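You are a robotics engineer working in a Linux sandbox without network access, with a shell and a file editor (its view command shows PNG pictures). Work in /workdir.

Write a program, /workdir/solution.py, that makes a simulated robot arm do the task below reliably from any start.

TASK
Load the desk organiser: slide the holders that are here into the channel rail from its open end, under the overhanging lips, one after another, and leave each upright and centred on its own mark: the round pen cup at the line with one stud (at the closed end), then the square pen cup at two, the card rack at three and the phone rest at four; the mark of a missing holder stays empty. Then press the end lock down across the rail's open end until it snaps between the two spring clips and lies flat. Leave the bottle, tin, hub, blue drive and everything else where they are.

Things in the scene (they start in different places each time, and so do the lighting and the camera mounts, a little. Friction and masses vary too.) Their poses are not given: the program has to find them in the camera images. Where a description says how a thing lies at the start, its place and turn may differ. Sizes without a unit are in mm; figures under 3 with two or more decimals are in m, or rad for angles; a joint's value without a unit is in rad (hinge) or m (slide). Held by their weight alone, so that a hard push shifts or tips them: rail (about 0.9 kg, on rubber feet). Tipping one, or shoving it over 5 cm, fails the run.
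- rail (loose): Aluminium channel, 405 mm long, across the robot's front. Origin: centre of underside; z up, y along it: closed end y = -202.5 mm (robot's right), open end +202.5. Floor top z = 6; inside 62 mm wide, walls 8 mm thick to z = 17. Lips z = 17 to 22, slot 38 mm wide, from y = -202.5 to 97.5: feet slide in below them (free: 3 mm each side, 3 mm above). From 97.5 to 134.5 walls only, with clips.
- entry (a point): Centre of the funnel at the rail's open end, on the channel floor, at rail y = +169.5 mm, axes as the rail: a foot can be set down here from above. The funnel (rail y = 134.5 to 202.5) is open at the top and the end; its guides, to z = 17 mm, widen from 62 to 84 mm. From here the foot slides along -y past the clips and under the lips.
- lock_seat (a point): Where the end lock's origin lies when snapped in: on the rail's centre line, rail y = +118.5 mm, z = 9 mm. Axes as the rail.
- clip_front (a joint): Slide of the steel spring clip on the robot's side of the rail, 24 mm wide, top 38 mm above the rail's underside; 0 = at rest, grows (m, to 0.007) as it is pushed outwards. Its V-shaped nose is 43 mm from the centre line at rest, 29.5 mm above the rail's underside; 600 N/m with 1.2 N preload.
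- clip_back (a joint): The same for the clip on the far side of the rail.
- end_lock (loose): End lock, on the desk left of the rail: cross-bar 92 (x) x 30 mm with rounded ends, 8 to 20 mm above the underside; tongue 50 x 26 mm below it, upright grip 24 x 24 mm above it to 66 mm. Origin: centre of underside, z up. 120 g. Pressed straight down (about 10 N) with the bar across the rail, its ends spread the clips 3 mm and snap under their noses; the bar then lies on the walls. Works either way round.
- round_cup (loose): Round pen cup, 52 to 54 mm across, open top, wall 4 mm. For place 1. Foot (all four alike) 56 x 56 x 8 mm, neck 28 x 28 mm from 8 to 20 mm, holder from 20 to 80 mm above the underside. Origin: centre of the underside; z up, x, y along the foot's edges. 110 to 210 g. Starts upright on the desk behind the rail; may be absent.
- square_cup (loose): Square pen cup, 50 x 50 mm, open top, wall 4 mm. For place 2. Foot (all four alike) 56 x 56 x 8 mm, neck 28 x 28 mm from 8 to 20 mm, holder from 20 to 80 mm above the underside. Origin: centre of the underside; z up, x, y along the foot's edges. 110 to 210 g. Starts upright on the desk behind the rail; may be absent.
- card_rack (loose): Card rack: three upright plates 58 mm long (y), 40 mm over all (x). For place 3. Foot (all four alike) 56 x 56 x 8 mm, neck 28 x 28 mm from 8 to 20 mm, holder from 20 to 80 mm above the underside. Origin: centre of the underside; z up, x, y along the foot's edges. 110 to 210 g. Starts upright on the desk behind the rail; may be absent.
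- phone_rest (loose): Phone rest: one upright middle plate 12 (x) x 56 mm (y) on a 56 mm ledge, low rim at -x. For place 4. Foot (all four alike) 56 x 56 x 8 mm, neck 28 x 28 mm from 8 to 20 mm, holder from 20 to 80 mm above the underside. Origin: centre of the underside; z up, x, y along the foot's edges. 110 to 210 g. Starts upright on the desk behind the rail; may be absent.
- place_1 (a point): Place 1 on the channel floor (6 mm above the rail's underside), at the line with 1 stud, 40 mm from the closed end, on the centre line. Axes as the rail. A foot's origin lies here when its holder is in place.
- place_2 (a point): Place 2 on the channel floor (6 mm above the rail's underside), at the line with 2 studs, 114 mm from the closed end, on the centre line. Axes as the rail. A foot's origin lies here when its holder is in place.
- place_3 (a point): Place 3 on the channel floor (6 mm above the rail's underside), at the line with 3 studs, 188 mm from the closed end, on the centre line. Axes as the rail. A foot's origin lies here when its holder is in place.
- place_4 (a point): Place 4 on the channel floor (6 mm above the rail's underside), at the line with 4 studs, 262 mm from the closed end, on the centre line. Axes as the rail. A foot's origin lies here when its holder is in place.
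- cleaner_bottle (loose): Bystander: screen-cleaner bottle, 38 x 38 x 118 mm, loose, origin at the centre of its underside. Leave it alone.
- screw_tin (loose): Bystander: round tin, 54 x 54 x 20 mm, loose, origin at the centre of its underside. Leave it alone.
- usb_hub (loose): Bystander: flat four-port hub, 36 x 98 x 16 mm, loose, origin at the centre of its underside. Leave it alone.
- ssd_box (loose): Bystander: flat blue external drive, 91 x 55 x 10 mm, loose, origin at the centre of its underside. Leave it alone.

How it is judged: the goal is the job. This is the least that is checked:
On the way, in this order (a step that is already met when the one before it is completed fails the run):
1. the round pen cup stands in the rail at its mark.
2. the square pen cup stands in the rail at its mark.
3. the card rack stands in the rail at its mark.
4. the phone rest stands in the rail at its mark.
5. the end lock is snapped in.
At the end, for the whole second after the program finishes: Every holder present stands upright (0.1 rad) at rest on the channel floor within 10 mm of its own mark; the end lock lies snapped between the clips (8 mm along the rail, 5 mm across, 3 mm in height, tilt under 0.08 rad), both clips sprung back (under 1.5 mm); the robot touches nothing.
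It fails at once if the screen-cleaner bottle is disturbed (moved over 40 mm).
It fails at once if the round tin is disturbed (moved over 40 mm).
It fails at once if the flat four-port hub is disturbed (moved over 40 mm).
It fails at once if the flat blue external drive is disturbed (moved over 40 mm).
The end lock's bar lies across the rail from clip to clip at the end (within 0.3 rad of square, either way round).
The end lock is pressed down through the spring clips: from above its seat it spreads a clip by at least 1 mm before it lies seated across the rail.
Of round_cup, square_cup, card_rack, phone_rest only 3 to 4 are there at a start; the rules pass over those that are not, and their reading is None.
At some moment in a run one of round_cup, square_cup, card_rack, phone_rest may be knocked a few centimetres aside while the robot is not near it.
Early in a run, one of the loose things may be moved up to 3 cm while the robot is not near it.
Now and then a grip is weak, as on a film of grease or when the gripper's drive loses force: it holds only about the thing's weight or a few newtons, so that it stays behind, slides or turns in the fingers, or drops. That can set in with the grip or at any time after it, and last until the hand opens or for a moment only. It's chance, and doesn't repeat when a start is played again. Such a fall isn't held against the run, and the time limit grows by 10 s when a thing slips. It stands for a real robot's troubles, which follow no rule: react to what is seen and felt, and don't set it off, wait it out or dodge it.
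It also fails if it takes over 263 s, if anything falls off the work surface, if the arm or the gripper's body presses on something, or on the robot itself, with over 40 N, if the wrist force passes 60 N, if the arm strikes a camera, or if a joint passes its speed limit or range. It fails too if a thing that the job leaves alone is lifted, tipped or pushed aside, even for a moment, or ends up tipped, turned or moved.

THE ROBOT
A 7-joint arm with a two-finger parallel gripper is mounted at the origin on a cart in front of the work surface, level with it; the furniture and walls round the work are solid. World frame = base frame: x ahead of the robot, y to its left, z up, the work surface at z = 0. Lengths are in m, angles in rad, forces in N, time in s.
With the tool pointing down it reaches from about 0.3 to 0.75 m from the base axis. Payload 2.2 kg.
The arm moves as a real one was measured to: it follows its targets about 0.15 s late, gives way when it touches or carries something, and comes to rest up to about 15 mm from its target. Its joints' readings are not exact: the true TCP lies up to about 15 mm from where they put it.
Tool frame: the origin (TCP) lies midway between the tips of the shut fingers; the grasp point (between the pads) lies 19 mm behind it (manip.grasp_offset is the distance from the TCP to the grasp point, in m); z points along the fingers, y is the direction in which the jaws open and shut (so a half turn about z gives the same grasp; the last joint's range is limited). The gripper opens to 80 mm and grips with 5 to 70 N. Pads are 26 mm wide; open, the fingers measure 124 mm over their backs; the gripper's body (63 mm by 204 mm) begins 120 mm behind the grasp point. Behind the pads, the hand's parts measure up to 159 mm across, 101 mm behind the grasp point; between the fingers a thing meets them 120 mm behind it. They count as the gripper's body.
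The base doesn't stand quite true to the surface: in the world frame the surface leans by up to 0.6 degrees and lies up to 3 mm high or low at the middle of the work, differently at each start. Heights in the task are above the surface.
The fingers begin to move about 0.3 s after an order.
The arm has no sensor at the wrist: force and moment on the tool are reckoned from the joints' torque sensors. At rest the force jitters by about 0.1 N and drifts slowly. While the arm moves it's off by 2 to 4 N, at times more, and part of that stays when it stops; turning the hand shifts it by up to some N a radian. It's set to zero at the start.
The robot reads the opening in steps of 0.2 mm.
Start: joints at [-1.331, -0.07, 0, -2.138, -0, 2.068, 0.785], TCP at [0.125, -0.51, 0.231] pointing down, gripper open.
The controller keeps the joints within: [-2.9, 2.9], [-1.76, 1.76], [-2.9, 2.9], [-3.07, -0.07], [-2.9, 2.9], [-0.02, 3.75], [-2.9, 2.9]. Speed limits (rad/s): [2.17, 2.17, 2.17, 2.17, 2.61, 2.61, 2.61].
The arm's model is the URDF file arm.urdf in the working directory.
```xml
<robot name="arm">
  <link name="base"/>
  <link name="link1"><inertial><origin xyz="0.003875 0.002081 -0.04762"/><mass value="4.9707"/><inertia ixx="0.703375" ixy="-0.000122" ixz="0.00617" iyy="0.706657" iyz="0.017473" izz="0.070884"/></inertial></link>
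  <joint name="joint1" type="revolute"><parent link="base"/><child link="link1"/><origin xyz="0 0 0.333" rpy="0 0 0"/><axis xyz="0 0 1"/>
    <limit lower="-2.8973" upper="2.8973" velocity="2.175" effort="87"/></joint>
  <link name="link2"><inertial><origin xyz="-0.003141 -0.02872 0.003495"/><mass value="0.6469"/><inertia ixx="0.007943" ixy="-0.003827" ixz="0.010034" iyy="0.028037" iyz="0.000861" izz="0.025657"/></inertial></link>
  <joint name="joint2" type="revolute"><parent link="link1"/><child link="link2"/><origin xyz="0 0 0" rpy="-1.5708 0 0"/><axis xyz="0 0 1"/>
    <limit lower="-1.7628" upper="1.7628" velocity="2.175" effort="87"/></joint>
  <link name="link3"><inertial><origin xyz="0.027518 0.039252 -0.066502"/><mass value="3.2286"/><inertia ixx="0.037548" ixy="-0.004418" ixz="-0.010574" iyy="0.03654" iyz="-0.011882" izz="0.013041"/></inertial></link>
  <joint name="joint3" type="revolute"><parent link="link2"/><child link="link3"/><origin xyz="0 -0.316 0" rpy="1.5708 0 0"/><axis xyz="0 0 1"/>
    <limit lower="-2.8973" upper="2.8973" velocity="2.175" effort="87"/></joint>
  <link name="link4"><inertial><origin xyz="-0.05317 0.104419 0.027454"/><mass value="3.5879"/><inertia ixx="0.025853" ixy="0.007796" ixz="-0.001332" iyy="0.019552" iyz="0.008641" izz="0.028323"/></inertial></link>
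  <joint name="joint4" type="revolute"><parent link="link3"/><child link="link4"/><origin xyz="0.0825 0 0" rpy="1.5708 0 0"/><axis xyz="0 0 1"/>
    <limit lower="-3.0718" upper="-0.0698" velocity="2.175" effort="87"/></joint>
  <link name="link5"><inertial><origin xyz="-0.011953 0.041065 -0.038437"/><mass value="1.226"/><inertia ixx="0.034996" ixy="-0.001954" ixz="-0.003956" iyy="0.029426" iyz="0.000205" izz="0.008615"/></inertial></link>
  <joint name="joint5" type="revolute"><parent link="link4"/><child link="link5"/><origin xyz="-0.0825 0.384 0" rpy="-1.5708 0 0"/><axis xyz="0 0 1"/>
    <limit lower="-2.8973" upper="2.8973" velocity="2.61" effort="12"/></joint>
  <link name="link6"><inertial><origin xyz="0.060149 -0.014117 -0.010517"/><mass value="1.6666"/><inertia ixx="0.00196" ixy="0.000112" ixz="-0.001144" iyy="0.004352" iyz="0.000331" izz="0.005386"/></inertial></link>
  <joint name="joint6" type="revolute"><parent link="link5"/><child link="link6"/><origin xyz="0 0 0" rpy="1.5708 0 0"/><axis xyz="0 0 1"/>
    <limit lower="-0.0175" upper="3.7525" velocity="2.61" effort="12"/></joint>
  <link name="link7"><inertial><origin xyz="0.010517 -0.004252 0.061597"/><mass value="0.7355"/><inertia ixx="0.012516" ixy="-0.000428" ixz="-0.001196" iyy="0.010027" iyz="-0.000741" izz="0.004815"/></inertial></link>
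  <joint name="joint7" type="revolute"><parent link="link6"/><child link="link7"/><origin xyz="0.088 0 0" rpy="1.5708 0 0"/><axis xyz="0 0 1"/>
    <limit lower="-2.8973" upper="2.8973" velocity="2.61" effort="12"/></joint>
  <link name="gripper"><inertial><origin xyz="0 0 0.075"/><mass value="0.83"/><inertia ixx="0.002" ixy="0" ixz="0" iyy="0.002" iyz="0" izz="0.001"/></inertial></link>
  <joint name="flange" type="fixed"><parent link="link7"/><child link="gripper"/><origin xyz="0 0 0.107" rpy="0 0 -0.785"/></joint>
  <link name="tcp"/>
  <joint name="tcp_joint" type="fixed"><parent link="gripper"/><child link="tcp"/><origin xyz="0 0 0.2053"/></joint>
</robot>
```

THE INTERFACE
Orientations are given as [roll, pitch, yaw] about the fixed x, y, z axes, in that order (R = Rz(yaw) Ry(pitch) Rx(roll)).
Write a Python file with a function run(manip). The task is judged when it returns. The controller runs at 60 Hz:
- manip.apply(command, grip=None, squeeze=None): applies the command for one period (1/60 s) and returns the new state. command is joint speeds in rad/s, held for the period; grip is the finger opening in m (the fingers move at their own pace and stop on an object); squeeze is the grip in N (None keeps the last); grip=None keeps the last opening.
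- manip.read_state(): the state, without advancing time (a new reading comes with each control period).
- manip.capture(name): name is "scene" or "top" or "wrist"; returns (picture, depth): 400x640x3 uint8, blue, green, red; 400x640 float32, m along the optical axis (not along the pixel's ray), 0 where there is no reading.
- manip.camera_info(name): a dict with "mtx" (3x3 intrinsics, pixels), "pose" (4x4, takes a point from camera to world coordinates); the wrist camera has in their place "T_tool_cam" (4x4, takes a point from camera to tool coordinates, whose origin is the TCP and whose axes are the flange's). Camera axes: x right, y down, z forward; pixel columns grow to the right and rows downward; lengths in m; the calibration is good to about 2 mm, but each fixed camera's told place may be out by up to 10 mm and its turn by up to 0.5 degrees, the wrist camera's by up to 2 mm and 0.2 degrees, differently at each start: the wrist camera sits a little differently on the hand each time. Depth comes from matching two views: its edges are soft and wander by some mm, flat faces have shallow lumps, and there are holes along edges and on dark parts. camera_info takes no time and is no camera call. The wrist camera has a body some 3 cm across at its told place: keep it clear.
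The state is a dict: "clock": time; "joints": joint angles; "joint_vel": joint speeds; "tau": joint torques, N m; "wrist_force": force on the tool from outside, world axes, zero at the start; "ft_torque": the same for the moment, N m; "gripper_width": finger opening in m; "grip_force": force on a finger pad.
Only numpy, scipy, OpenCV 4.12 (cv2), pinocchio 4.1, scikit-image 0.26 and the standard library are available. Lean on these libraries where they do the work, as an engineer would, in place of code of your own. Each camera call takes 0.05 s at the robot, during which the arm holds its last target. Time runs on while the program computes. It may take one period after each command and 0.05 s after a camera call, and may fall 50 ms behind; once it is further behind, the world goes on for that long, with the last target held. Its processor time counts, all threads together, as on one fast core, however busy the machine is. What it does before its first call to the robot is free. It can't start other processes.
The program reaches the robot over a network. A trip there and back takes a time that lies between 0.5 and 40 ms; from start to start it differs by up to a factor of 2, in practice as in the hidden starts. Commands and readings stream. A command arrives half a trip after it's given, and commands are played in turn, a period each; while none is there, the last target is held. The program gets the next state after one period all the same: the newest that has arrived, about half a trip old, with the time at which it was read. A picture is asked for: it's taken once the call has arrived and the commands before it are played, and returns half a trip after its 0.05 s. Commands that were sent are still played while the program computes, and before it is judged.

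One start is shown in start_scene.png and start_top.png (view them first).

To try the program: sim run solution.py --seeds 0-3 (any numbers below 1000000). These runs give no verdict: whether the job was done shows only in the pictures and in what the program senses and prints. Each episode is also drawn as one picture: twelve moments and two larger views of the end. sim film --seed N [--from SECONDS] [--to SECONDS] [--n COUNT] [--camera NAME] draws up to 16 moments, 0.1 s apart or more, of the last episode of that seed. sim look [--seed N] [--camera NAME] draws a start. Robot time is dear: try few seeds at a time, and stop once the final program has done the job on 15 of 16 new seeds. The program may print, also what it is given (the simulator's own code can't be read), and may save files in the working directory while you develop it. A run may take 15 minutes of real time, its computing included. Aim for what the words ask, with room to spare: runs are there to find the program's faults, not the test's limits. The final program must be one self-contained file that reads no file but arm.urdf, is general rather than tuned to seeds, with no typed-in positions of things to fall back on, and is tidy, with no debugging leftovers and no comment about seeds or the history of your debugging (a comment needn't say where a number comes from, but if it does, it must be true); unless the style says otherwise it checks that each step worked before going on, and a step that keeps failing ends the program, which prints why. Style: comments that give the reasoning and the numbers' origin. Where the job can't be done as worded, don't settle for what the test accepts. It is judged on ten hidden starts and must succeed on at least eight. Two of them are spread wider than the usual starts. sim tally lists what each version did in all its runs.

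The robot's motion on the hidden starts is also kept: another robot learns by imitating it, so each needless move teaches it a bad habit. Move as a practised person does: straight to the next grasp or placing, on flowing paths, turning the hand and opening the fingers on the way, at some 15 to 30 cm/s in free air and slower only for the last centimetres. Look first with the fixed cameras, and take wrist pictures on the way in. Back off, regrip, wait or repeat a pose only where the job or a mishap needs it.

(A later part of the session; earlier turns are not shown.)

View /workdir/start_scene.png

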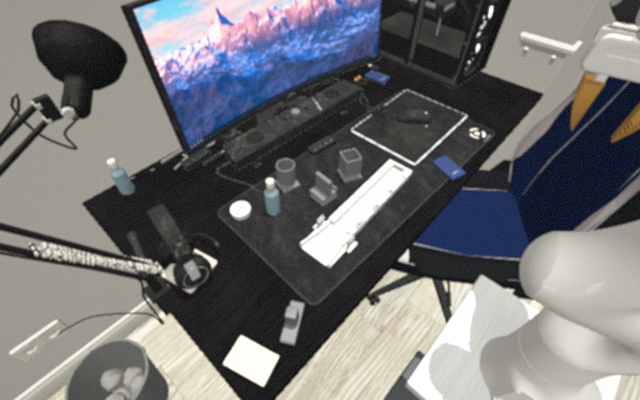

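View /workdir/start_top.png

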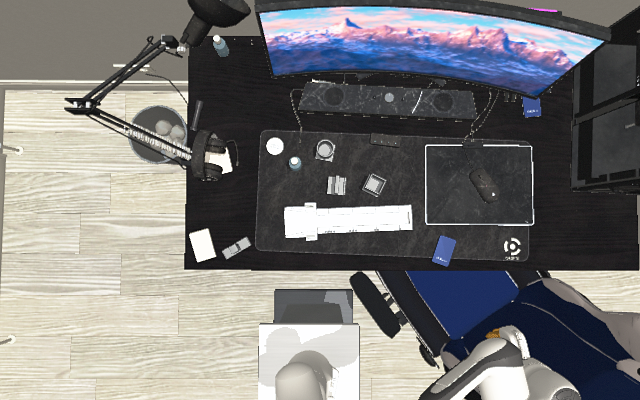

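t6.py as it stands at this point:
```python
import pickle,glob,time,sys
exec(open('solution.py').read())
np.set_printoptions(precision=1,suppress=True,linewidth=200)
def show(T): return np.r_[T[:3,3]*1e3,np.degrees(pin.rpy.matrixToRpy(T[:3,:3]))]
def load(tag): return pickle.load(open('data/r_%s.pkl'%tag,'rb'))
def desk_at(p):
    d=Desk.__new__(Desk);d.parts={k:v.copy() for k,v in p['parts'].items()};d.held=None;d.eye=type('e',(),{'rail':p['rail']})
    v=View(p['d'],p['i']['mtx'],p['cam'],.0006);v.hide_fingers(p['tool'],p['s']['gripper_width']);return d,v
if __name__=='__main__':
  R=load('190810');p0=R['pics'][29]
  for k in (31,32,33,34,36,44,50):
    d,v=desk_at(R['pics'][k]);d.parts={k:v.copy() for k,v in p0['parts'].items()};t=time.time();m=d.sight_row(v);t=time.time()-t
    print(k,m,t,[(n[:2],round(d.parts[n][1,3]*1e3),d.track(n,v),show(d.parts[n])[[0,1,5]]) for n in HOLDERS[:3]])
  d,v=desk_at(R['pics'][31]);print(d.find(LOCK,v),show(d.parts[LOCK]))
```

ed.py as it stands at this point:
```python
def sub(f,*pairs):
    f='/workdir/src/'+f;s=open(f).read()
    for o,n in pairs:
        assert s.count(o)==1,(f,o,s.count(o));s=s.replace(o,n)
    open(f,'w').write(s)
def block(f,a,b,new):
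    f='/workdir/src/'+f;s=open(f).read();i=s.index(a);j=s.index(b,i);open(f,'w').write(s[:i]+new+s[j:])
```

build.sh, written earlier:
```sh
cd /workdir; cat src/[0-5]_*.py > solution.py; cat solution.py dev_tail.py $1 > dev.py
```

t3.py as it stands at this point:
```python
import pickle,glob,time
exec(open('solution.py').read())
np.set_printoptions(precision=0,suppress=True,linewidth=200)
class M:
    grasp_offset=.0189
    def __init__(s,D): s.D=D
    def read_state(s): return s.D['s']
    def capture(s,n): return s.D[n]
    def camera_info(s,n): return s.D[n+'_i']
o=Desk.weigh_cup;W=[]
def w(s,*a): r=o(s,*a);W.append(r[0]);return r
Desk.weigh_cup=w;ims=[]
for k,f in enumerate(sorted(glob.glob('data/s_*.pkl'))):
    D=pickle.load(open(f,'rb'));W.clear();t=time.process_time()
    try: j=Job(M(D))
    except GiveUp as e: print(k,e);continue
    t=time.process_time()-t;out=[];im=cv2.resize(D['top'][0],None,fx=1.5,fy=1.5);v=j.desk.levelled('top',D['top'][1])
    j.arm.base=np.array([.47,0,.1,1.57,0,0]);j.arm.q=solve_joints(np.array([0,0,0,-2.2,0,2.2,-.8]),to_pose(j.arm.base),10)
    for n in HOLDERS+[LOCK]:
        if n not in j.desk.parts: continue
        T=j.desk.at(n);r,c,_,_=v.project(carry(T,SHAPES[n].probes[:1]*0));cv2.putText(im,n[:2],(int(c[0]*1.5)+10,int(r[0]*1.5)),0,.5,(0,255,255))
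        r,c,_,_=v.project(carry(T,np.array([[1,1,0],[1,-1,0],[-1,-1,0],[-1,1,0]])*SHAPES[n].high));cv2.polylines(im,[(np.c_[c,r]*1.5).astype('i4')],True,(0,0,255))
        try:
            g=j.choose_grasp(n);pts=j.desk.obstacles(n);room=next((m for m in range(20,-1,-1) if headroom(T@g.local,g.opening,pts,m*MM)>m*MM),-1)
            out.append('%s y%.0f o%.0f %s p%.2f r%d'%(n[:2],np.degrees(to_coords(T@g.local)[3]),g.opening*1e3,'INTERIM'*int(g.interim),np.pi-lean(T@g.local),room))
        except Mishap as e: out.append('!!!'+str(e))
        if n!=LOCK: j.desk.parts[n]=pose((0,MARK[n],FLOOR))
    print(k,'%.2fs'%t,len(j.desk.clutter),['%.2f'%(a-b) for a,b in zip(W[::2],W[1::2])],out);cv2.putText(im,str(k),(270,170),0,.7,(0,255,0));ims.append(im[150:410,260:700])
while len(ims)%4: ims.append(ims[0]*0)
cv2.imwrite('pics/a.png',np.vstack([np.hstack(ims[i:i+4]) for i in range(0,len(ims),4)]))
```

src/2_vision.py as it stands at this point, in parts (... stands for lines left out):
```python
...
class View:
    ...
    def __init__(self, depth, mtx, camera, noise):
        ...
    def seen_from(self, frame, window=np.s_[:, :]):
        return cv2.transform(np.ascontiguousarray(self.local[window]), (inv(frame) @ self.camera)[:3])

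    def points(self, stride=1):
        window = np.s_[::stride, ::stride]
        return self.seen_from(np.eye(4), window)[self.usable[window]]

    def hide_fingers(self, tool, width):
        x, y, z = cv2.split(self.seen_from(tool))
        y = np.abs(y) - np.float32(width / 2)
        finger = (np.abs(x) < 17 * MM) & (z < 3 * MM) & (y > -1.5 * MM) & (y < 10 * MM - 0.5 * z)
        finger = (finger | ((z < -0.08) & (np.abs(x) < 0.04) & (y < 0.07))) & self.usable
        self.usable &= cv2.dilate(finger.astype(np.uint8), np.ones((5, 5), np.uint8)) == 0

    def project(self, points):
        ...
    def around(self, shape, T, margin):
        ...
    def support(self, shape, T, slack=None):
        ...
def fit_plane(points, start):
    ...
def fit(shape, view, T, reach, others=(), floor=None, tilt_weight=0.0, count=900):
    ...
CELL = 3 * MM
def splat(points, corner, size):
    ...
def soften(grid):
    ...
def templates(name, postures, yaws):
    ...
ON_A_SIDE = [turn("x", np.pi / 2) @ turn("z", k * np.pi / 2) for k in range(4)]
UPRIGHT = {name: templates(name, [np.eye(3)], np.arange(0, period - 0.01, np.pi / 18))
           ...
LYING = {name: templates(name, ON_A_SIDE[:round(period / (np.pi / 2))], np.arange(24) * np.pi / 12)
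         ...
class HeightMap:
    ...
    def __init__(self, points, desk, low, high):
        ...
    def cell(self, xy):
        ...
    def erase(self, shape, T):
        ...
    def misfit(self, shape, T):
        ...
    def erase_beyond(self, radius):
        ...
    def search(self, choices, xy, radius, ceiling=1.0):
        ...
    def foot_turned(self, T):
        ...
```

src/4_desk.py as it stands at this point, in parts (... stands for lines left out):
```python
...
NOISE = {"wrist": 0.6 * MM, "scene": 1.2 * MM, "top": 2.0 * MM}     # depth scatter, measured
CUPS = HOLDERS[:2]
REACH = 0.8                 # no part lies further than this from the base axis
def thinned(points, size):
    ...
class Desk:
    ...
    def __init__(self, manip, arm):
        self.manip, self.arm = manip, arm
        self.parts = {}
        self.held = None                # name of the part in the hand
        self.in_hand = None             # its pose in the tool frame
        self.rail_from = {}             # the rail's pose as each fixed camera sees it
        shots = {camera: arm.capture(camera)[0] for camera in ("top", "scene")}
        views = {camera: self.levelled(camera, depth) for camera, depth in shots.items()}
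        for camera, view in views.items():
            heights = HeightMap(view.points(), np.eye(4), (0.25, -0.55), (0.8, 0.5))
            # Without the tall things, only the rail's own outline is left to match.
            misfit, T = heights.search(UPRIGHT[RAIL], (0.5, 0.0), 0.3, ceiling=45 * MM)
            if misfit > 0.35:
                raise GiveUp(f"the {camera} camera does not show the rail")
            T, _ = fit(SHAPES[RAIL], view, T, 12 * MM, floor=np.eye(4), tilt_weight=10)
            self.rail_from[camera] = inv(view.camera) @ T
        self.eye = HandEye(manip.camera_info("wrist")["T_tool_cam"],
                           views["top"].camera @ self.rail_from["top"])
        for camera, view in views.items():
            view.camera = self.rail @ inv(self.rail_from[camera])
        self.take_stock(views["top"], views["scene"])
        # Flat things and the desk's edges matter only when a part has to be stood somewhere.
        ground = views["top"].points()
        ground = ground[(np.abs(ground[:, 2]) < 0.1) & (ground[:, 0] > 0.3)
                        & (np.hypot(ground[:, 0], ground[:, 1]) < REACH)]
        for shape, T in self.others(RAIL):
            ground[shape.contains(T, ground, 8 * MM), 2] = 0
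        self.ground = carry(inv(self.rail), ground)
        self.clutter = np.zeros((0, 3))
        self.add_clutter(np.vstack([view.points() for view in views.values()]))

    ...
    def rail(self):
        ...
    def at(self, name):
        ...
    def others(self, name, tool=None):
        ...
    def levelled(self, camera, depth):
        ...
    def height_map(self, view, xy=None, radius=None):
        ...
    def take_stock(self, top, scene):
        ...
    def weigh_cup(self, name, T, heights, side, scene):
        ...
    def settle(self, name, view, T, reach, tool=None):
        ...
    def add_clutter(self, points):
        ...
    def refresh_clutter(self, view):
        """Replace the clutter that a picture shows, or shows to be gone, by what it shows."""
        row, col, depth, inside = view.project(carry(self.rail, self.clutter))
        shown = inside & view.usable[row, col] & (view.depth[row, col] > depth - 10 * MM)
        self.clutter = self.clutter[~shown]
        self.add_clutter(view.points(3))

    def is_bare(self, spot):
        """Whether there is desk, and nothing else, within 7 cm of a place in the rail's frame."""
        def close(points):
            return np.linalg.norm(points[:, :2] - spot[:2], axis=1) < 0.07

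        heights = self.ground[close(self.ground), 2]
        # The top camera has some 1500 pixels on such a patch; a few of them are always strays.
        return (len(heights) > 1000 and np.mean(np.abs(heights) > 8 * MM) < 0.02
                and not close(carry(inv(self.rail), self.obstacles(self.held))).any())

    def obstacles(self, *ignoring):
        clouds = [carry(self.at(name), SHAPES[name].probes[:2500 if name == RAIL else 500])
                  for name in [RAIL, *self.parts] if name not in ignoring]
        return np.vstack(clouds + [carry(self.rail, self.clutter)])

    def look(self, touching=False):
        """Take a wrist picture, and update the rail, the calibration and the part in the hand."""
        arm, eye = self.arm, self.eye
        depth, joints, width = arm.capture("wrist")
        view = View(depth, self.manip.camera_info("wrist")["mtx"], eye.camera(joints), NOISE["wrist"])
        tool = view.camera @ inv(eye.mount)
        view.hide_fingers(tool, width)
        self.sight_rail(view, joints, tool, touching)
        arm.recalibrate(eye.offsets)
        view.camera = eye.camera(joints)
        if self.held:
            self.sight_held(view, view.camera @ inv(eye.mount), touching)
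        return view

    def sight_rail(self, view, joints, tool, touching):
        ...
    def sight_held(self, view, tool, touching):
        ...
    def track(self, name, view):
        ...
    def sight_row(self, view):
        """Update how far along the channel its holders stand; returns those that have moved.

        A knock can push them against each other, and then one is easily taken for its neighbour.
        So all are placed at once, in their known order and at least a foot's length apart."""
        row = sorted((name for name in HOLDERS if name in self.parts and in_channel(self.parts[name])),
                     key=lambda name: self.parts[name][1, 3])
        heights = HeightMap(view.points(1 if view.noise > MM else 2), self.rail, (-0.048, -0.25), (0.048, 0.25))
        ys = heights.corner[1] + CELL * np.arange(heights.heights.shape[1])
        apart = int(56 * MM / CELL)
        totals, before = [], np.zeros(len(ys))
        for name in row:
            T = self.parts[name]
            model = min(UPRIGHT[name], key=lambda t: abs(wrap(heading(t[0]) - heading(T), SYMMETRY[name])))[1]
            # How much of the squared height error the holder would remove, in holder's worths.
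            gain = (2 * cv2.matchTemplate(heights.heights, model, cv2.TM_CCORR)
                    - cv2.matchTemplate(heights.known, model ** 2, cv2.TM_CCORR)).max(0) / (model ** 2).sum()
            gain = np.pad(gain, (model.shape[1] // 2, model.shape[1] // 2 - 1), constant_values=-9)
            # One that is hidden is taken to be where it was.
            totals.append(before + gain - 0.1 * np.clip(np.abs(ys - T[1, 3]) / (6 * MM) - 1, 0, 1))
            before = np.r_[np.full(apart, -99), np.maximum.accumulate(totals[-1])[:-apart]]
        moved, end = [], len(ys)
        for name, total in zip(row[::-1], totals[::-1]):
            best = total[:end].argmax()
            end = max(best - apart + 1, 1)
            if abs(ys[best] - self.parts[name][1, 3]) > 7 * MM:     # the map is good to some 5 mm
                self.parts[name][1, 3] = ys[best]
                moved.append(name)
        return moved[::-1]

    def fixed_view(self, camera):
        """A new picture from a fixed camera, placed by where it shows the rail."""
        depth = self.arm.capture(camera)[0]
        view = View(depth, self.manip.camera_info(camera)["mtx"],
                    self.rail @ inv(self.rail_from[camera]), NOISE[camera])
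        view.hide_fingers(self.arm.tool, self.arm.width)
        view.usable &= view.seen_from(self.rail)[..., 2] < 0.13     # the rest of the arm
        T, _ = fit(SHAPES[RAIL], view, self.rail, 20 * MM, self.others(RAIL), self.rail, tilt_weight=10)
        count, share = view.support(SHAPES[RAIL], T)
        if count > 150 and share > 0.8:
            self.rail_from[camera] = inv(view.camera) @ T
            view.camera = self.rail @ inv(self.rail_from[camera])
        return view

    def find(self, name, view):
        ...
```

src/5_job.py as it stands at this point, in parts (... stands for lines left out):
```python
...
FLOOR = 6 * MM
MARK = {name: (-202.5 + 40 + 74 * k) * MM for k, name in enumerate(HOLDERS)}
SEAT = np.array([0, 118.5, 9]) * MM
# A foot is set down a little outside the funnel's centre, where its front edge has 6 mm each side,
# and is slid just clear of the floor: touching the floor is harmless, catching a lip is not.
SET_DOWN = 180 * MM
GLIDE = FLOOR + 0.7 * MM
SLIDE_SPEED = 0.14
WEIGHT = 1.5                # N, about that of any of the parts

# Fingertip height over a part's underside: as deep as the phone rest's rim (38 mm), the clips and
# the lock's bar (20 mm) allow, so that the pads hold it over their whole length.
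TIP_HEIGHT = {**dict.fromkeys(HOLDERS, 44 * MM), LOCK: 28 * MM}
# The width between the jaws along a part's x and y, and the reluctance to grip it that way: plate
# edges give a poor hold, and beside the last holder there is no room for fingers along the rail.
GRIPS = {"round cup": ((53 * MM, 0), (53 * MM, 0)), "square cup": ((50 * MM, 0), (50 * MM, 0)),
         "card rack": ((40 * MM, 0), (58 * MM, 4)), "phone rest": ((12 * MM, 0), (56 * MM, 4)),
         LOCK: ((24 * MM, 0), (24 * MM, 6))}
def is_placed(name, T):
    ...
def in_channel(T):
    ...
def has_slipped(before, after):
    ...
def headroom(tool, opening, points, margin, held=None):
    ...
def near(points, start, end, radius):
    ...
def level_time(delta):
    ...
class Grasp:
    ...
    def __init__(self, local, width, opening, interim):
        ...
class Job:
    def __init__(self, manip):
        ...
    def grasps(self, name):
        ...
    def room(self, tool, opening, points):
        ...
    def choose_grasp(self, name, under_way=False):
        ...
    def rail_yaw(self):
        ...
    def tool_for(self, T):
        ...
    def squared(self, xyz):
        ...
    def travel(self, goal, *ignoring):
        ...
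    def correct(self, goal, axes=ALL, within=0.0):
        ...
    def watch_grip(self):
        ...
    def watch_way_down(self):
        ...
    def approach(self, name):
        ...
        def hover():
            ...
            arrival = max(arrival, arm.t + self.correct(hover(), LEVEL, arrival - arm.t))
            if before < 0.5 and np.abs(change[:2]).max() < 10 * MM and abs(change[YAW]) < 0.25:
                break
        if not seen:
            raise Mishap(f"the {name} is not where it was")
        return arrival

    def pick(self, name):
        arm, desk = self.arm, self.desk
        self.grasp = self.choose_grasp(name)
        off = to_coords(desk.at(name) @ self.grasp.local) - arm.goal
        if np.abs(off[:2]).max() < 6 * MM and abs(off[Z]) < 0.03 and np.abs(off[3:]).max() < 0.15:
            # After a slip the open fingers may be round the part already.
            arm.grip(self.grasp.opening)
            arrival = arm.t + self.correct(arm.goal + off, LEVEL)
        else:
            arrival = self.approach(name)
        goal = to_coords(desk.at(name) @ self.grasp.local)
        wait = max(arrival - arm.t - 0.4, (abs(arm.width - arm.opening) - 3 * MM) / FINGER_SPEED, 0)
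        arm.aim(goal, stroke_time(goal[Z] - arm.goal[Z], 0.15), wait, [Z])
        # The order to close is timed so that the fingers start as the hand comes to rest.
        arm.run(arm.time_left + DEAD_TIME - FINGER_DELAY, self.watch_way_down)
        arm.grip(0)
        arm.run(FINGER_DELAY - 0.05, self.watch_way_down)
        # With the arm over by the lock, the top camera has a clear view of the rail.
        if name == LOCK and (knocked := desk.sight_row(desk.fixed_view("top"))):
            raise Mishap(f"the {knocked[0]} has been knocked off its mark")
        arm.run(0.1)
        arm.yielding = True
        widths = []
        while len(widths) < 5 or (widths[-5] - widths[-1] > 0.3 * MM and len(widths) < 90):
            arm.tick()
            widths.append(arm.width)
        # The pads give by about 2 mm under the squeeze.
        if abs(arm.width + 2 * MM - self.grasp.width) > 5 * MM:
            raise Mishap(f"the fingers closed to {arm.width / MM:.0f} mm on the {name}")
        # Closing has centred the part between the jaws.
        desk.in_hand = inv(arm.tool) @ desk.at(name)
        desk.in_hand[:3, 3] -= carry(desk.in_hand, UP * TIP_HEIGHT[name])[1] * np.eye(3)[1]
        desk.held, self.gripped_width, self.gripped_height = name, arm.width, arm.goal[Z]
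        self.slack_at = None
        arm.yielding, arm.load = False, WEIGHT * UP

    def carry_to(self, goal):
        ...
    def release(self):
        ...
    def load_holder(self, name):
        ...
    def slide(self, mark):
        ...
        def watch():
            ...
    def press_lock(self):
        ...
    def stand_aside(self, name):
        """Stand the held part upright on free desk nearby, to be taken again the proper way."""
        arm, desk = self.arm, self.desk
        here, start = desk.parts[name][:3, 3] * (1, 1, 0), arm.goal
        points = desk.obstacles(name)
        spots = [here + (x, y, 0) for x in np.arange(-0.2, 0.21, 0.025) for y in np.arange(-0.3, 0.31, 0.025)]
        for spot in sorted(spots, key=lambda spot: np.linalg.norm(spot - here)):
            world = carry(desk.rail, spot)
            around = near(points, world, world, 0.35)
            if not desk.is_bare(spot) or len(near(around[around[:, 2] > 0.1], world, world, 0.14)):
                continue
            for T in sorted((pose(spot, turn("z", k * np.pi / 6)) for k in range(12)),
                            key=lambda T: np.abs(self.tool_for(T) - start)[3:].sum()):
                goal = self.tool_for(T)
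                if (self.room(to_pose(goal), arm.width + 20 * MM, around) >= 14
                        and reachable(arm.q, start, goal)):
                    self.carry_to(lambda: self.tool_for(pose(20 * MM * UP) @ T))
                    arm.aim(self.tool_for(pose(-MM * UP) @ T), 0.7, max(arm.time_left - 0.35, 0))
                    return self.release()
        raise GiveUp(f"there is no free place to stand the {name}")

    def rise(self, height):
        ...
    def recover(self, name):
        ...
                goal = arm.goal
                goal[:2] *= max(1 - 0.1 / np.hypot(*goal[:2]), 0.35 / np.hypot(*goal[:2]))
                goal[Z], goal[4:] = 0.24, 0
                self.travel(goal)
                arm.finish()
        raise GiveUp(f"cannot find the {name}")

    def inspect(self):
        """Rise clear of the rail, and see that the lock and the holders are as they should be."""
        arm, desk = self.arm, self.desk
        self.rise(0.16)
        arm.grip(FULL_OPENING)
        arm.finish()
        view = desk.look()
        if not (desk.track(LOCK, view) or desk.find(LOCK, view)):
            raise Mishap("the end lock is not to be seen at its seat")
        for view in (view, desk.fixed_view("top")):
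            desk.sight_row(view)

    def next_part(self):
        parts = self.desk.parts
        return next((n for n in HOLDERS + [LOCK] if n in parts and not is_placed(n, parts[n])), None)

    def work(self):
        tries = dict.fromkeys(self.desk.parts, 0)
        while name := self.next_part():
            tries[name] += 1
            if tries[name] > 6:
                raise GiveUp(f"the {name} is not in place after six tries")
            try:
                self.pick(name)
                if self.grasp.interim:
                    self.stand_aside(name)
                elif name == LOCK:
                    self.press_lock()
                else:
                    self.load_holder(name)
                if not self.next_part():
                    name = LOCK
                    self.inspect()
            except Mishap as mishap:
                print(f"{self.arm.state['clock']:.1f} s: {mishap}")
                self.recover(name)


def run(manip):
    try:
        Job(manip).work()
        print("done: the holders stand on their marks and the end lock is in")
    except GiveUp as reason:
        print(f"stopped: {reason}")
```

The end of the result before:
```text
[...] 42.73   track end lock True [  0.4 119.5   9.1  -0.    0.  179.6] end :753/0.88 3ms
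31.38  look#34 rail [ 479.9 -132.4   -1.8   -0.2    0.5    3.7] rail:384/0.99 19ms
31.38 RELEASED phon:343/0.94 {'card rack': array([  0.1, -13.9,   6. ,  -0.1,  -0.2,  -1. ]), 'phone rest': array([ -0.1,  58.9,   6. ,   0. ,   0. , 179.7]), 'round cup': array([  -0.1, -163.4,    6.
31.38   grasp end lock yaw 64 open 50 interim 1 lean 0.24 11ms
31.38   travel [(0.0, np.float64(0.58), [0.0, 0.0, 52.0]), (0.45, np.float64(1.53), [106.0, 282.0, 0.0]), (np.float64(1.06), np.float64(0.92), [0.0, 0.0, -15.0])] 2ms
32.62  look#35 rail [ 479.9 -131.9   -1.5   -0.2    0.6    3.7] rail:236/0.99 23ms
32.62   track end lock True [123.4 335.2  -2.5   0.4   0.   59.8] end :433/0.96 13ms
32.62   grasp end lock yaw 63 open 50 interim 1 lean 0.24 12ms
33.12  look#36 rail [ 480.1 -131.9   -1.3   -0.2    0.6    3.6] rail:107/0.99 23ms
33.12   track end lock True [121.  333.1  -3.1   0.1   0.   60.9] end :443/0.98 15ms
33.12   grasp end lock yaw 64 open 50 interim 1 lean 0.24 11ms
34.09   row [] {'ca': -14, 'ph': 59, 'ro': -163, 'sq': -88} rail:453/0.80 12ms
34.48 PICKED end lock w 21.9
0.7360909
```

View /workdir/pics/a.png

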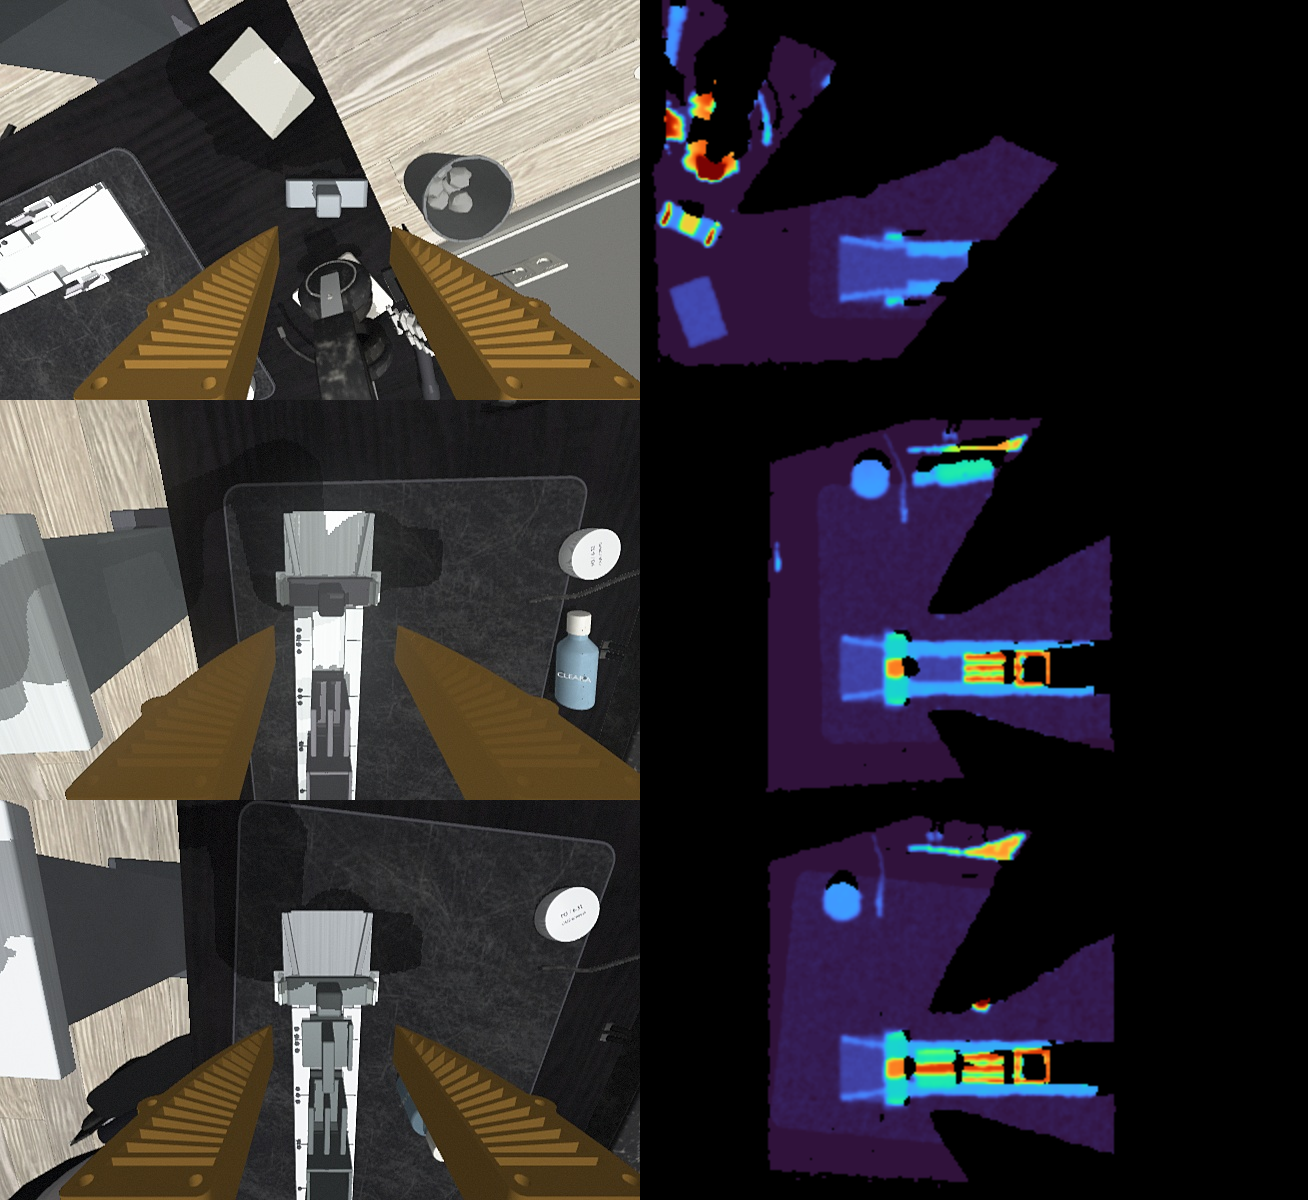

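```bash
cd /workdir; grep -A12 "knocked" data/r_322620140.txt | cut -c1-170 | grep track; grep "RELEASED" data/r_322620140.txt | cut -c1-130
cat > t8.py <<'E'
from t6 import *
exec("class M"+open('t3.py').read().split("class M")[1].split("o=Desk")[0])
R=load('226865599');D={p['n']:(None,p['d']) for p in R['pics'][:2]};D.update({p['n']+'_i':p['i'] for p in R['pics'][:3]});D['s']=R['pics'][0]['s']
j=Job(M(D));d=j.desk
for n in HOLDERS: d.parts[n]=pose((0,MARK[n],FLOOR))
d.held=LOCK;d.in_hand=np.eye(4)
for x in np.arange(.3,-.2,-.025): print(''.join('.#'[not d.is_bare(np.array([x,y,0]))] for y in np.arange(.5,-.3,-.025)))
print(len(d.ground));g=d.ground;g=g[np.linalg.norm(g[:,:2]-[.12,.1],axis=1)<.07];print(len(g),np.percentile(g[:,2],[1,10,50,90,99])*1e3)
im=np.zeros((900,1300,3),'u1')
for p in d.clutter: cv2.circle(im,(int((.6-p[1])*1000),int((.55-p[0])*1000)),2,(255,int(p[2]*1000),0),-1)
cv2.imwrite('pics/a.png',im)
E
python3 t8.py
```

View /workdir/pics/a.png

```text
36.06   track end lock True [ 46.9 385.9  -3.1   0.3  -0.2 102.7] end :670/0.96 16ms
37.60   track card rack False [  0.3 -22.    5.8  -0.1   0.1 180. ] card:0/0.00 5ms
38.10   track card rack True [   2.3  -26.5    5.9   -0.     0.4 -179.8] card:278/0.95 7ms
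10.54 RELEASED roun:666/0.93 {'round cup': array([   0.4, -162.7,    5.7,   -0. ,   -0.3,   90.3])}
18.86 RELEASED squa:555/0.95 {'round cup': array([   0.4, -162.7,    5.7,   -0. ,   -0.3,   90.3]), 'square cup': array([  0.9, -8
25.99 RELEASED card:286/0.94 {'card rack': array([  0.3, -14.7,   5.8,  -0.1,   0.1, 180. ]), 'round cup': array([   0.4, -162.7, 
32.38 RELEASED phon:339/0.94 {'phone rest': array([-0.1, 59. ,  5.8,  0.1,  0.1, -0.4]), 'card rack': array([  0.3, -14.7,   5.8, 
40.46 RELEASED card:273/0.94 {'phone rest': array([-0.1, 59. ,  5.8,  0.1,  0.1, -0.4]), 'card rack': array([  -0.4,  -14.9,    5.
48.08 RELEASED  {'phone rest': array([-0.1, 59. ,  5.8,  0.1,  0.1, -0.4]), 'end lock': array([  0. , 118.7,   8.8,   0.1,   0.2, 
################################
################################
################################
################################
################################
################################
################################
################################
##########.#####################
################################
################################
################################
################################
################################
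################################
################################
################################
################################
################################
################################
38423
1410 [-9.1 -4.8 -1.5  2.9 10.2]
```

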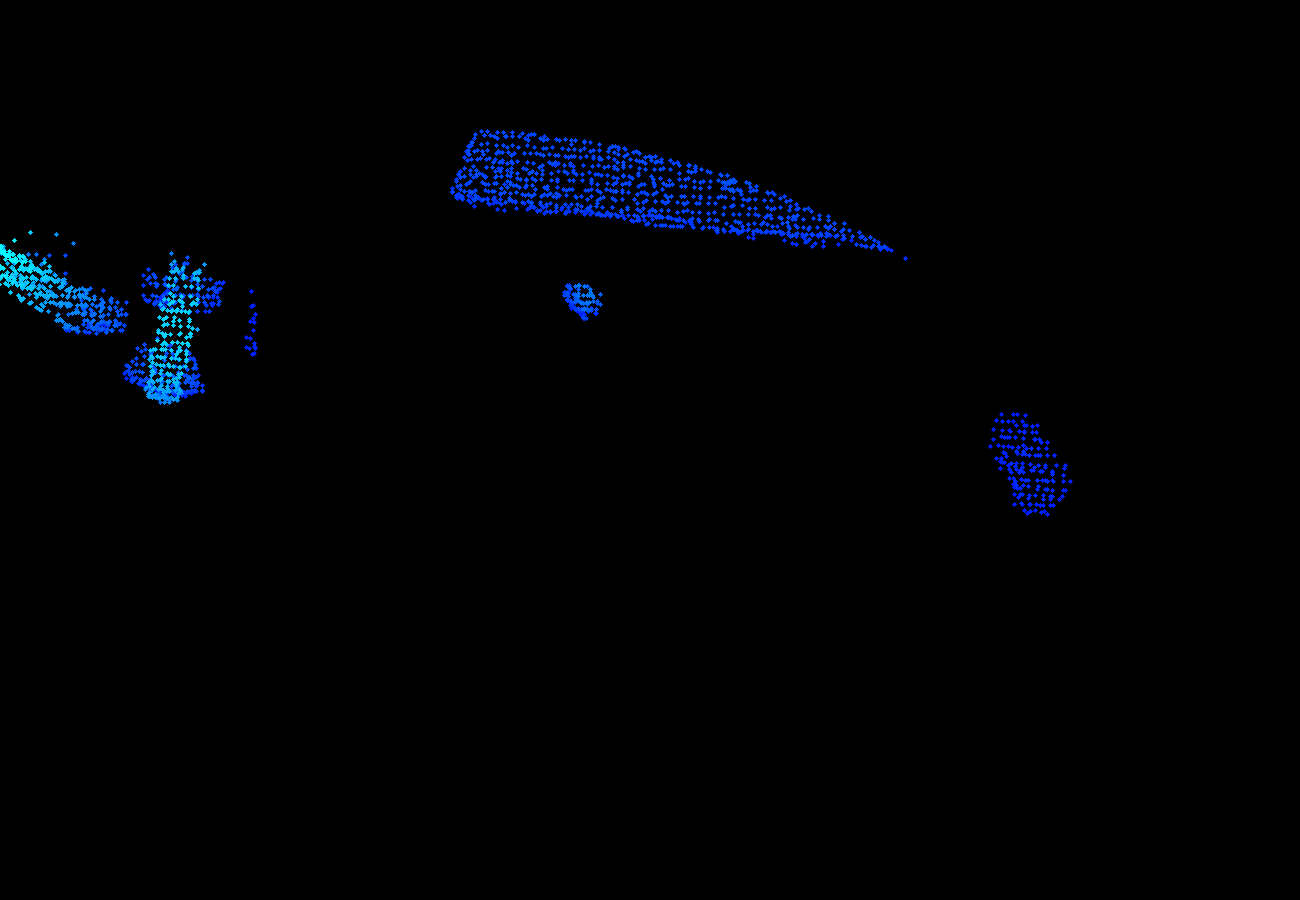

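```bash
cd /workdir; python3 - <<'E'
from ed import *
sub('2_vision.py',("def hide_fingers(self, tool, width):","def hide_fingers(self, tool, width, inset):\n        \"\"\"Mark the fingers, and `inset` of the gap inside each, as no part of the scene.\"\"\""),("(y > -1.5 * MM)","(y > -inset)"))
sub('4_desk.py',("view.hide_fingers(tool, width)","view.hide_fingers(tool, width, 1.5 * MM if self.held else 4 * MM)"),("view.hide_fingers(self.arm.tool, self.arm.width)","view.hide_fingers(self.arm.tool, self.arm.width, 4 * MM)"),
('''            # One that is hidden is taken to be where it was.
            totals.append(before + gain - 0.1 * np.clip(np.abs(ys - T[1, 3]) / (6 * MM) - 1, 0, 1))
''','''            # One that is hidden is taken to be where it was, and none has gone a whole place.
            totals.append(before + gain - np.interp(np.abs(ys - T[1, 3]) / MM, (6, 12, 55, 58), (0, 0.1, 0.2, 9)))
'''),("        ys = heights.corner[1]","        heights.erase(SHAPES[LOCK], self.at(LOCK))\n        ys = heights.corner[1]"),
("> 7 * MM:     # the map is good to some 5 mm","> 9 * MM:     # the map is good to some 5 mm"),
("self.ground = carry(inv(self.rail), ground)","self.ground = carry(inv(self.rail), ground[::3])"))
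block('4_desk.py','    def is_bare','    def obstacles','''    def is_bare(self, spot):
        """Whether the top camera saw flat desk for 7 cm all round a place in the rail's frame."""
        patch = self.ground[np.linalg.norm(self.ground[:, :2] - spot[:2], axis=1) < 0.07]
        # A patch over the desk's edge is lopsided; depth noise alone puts 2 % of points 8 mm up.
        return (len(patch) > 300 and np.linalg.norm(patch[:, :2].mean(0) - spot[:2]) < 5 * MM
                and np.mean(patch[:, 2] > 8 * MM) < 0.05)

''')
sub('5_job.py',('''            if not desk.is_bare(spot) or len(near(around[around[:, 2] > 0.1], world, world, 0.14)):
''','''            # Room for the part, and for the hand to take it again from straight above.
            if (len(near(around, world, world, 0.075)) or not desk.is_bare(spot)
                    or len(near(around[around[:, 2] > 0.13], world, world, 0.14))):
'''),
('''        # With the arm over by the lock, the top camera has a clear view of the rail.
        if name == LOCK and (knocked := desk.sight_row(desk.fixed_view("top"))):
            raise Mishap(f"the {knocked[0]} has been knocked off its mark")
        arm.run(0.1)
''',''),("arm.run(FINGER_DELAY - 0.05, self.watch_way_down)","arm.run(FINGER_DELAY + 0.05, self.watch_way_down)"),
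('''            arrival = self.approach(name)
''','''            arrival = self.approach(name)
        # With the arm over by the lock, the top camera has a clear view of the loaded rail.
        if name == LOCK:
            desk.sight_row(desk.fixed_view("top"))
        if self.next_part() != name:
            return False
'''),
("    def pick(self, name):\n",'''    def pick(self, name):
        """Take hold of a part, unless the pictures on the way show that it is not its turn."""
'''),
("        arm.yielding, arm.load = False, WEIGHT * UP\n","        arm.yielding, arm.load = False, WEIGHT * UP\n        return True\n"))
block('5_job.py','    def inspect','def run(manip)','''    def inspect(self):
        """Withdraw to where the wrist camera has the whole row in view, and measure every part."""
        arm, desk = self.arm, self.desk
        self.travel(np.r_[carry(desk.rail, np.array([0, 0.05, 0.2])), self.rail_yaw, 0, 0])
        arm.run(0.2)
        arm.grip(FULL_OPENING)
        arm.finish()
        view = desk.look()
        for name in desk.parts:
            if not (desk.track(name, view) or desk.find(name, view)):
                print(f"the {name} is not to be seen in its place")
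                self.recover(name)

    def next_part(self):
        """The first part, in the task's order, that is not known to be in its place."""
        parts = self.desk.parts
        return next((n for n in HOLDERS + [LOCK] if n in parts and not is_placed(n, parts[n])), None)

    def place(self, name):
        if not self.pick(name):
            print(f"the {self.next_part() or name} is not where it was left")
        elif self.grasp.interim:
            self.stand_aside(name)
        elif name == LOCK:
            self.press_lock()
        else:
            self.load_holder(name)

    def work(self):
        tries = dict.fromkeys(self.desk.parts, 0)
        while name := self.next_part():
            tries[name] += 1
            if tries[name] > TRIES:
                raise GiveUp(f"the {name} is not in place after {TRIES} tries")
            try:
                self.place(name)
            except Mishap as mishap:
                print(f"{self.arm.state['clock']:.1f} s: {mishap}")
                self.recover(name)
            if not self.next_part():
                self.inspect()


''')
sub('5_job.py',("WEIGHT = 1.5 ","TRIES = 8                   # per part; a try takes some 8 s of the 263 allowed\nWEIGHT = 1.5 "))
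E
cat > dev_drop.py <<'E'
import random
DROP=dict(t0=None,n=0,done=set())
_pick=Job.pick
def pick(s,name):
    r=_pick(s,name)
    if r and name not in DROP['done'] and not s.grasp.interim:
        DROP['done'].add(name)
        if random.random()<.75: DROP['t0']=s.arm.state['clock']+random.uniform(.3,1.7);DROP['w']=s.arm.width+.008
    return r
Job.pick=pick
_ap=Rec.apply
def ap(s,c,grip=None,squeeze=None):
    t=s.m.read_state()['clock']
    if DROP['t0'] and DROP['t0']<t<DROP['t0']+.3 and grip==0: grip=DROP['w']
    return _ap(s,c,grip,squeeze)
Rec.apply=ap
E
sh build.sh; sim run dev.py --seeds 9 | grep -v peaks;  sh build.sh dev_drop.py; sim run dev.py --seeds 16-21 | cut -c1-330
```

```text
seed 9: ran (50.01 s, 0.79 s of it while the program computed)
  printed:
    done: the holders stand on their marks and the end lock is in
    final {'end ': array([ 0.7, -0.8,  9.2,  0.2, -0. , -0.2]), 'card': array([-1. , -0.8,  6.3, -0.6,  0.4,  0.1]), 'phon': array([ -0.1,  -0.2,   6.2,   0.2,  -0.2, 179.4]), 'roun': array([ 0.2, -2. ,  6.6,  0.2,  0.3, 89.4]), 'squa': array([ 0.5, -0.7,  6.2, -0.2, -0.4, -0.7])}
    offs [-1.7 17.6  4.7 -3.7 15.5  9.6 11.4] tag 495085501
seed 9 drawn, picture: /workdir/pics/film_63_9.png
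1 run
seed 16: ran (35.51 s, 2.26 s of it while the program computed)
  peaks (forces smoothed over 0.04 s; joint_speed as a share of its limit): {'wrist_N': 8.88, 'joint_speed': 0.81}
  printed:
    14.1 s: the card rack is no longer seen in the hand
    19.0 s: there is no room to take hold of the card rack
    21.8 s: the hand met something on the way down
    24.0 s: the hand met something on the way down
    26.2 s: the hand met something on the way down
    28.4 s: the hand met something on the way down
    30.6 s: the hand met something on the way down
    32.8 s: the hand met something on the way down
    stopped: the card rack is not in place after 8 tries
    final {'card': array([ 71.5,  72.5,  28.2,   0.4, -79.5, 171.5]), 'phon': array([ 158.7, -160. ,   -1.7,   -0. ,    0. ,  -26.6]), 'end ': array([-40.8, 220.6,  -1.7,  -0. ,  -0. ,  47.9]), 'squa': array([ 0.3,  0.5,  6. ,  0.3, -0.1, 89.9])}
    offs [-0.3  9.9  2.3 -7.6 16.2  8.3 10.7] tag 551831504
seed 17: ran (51.76 s, 1.02 s of it while the program computed)
  peaks (forces smoothed over 0.04 s; joint_speed as a share of its limit): {'wrist_N': 17.78, 'joint_speed': 0.62}
  printed:
    15.0 s: the square cup slipped out of the fingers
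    34.4 s: the phone rest is no longer seen in the hand
    done: the holders stand on their marks and the end lock is in
    final {'phon': array([   1.5,   -1.8,    6. ,    0.4,    0.6, -179.3]), 'end ': array([-0.7, -0.8,  9. ,  0.8,  0.1,  0.2]), 'card': array([-2.3, -1.4,  6. , -0.2, -0.4,  1. ]), 'roun': array([ 0.4, -1.3,  6.2,  0. , -0.2, 89.9]), 'squa': array([ 0.3, -0.6,  5.9, -0.3,  0. , 89.9])}
    offs [-6.3 14.4  2.  -6.5 13.9 10.5 11.3] tag 561522130
seed 18: ran (38.52 s, 0.7 s of it while the program computed)
  peaks (forces smoothed over 0.04 s; joint_speed as a share of its limit): {'wrist_N': 12.88, 'joint_speed': 0.5}
  printed:
    20.2 s: the phone rest is no longer seen in the hand
    25.3 s: the phone rest is no longer seen in the hand
    done: the holders stand on their marks and the end lock is in
    final {'phon': array([  -0. ,   -1.7,    6.3,    0.3,   -0.4, -179.7]), 'end ': array([ 0.2, -0.5,  9.3,  0.1,  0. ,  0.6]), 'card': array([-0.5, -0.8,  6.2, -0.1, -0.3, -0.3]), 'squa': array([ 1.3, -0.3,  6.2, -0.3, -0.6,  0.3])}
    offs [ 1.  15.6  2.8 -4.8 14.3  9.5 10.2] tag 561764973
seed 19: ran (40.81 s, 0.96 s of it while the program computed)
  peaks (forces smoothed over 0.04 s; joint_speed as a share of its limit): {'wrist_N': 26.5, 'joint_speed': 0.71}
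  printed:
    7.5 s: the round cup slipped out of the fingers
    18.8 s: the square cup is sliding in the fingers
    37.1 s: the end lock is no longer seen in the hand
    done: the holders stand on their marks and the end lock is in
    final {'end ': array([  -0.4,    2.3,    8.9,   -0.2,    0. , -179.8]), 'card': array([  -0.6,   -0.9,    6. ,    0.3,    0.2, -179.8]), 'squa': array([-2.4, -1.6,  6. ,  0.6,  0.2, 90.6]), 'roun': array([-0.1,  0.1,  6.2,  0.6,  0.2,  2.7])}
    offs [-0.8 14.6  4.1 -2.4 13.4  7.5 10.4] tag 567405630
seed 20: stopped at 75.71 s: the program stopped with an error, or used up its computing time (75.71 s, 2.24 s of it while the program computed)
  peaks (forces smoothed over 0.04 s; joint_speed as a share of its limit): {'wrist_N': 12.09, 'joint_speed': 0.74}
  printed:
    Traceback (most recent call last):
      File "/workdir/dev.py", line 1569, in run
        pickle.dump(REC,open('data/r_%s.pkl'%tag,'wb'));open('data/r_%s.txt'%tag,'w').write('\n'.join(REC['ev'])+'\n')
        ~~~~~~~~~~~^^^^^^^^^^^^^^^^^^^^^^^^^^^^^^^^^^^^
    OSError: [Errno 27] File too large
    30.2 s: the phone rest is no longer seen in the hand
    34.4 s: the phone rest is no longer seen in the hand
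    37.4 s: the phone rest is no longer seen in the hand
    40.3 s: the phone rest is no longer seen in the hand
    44.3 s: the phone rest is no longer seen in the hand
    47.1 s: the phone rest is no longer seen in the hand
    49.2 s: the phone rest is no longer seen in the hand
    54.0 s: the end lock is no longer seen in the hand
    57.0 s: the hand met something on the way down
    61.8 s: the end lock slipped out of the fingers
    69.6 s: the end lock did not snap in
    the phone rest is not where it was left
    71.5 s: the fingers closed to 20 mm on the phone rest
    stopped: cannot find the phone rest
    final {'phon': array([  -0.9,   53.5,    5.8,   -0. ,   -0.1, -179.8]), 'end ': array([-2.7, -2.3, -0.6,  0.5, -0.3, -0.6]), 'card': array([ 0.5,  0.6,  5.9,  0.2, -0.2, -0.2]), 'roun': array([  0.6, -48.5,   5.8,  -0.1,  -0.1,  88.9]), 'squa': array([  0.1, -20.5,   5.9,  -0.1,  -0.1,   0.3])}
    offs [ 0.8 14.1  1.9 -6.4 16.1 10.7 11.5] tag 660472610
seed 21: stopped at 55.38 s: the program stopped with an error, or used up its computing time (55.38 s, 1.13 s of it while the program computed)
  peaks (forces smoothed over 0.04 s; joint_speed as a share of its limit): {'wrist_N': 22.48, 'joint_speed': 0.64}
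  printed:
    Traceback (most recent call last):
      File "/workdir/dev.py", line 1569, in run
        pickle.dump(REC,open('data/r_%s.pkl'%tag,'wb'));open('data/r_%s.txt'%tag,'w').write('\n'.join(REC['ev'])+'\n')
        ~~~~~~~~~~~^^^^^^^^^^^^^^^^^^^^^^^^^^^^^^^^^^^^
    OSError: [Errno 27] File too large
    6.9 s: the round cup slipped out of the fingers
    28.5 s: the card rack is no longer seen in the hand
    47.1 s: the end lock is no longer seen in the hand
    done: the holders stand on their marks and the end lock is in
    final {'phon': array([-0.1, -2. ,  6.1, -0.1, -0. , -0.5]), 'end ': array([   0.1,    0.2,    9.1,    0.1,   -0.1, -179.9]), 'card': array([-0.3, -0. ,  6.1, -0.1, -0. ,  0.5]), 'squa': array([ 0.6, -1.1,  6.2, -0. , -0.1, 90. ]), 'roun': array([ 3.7, -2.3,  6.3, -0.3, -0.5, 86.6])}
    offs [-1.1 15.2  2.5 -2.5 15.4  7.  11.3] tag 631485414
seed 16 drawn, picture: /workdir/pics/film_69_16.png
seed 17 drawn, picture: /workdir/pics/film_69_17.png
seed 18 drawn, picture: /workdir/pics/film_69_18.png
seed 19 drawn, picture: /workdir/pics/film_69_19.png
seed 20 drawn, picture: /workdir/pics/film_69_20.png
seed 21 drawn, picture: /workdir/pics/film_69_21.png
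6 run
```

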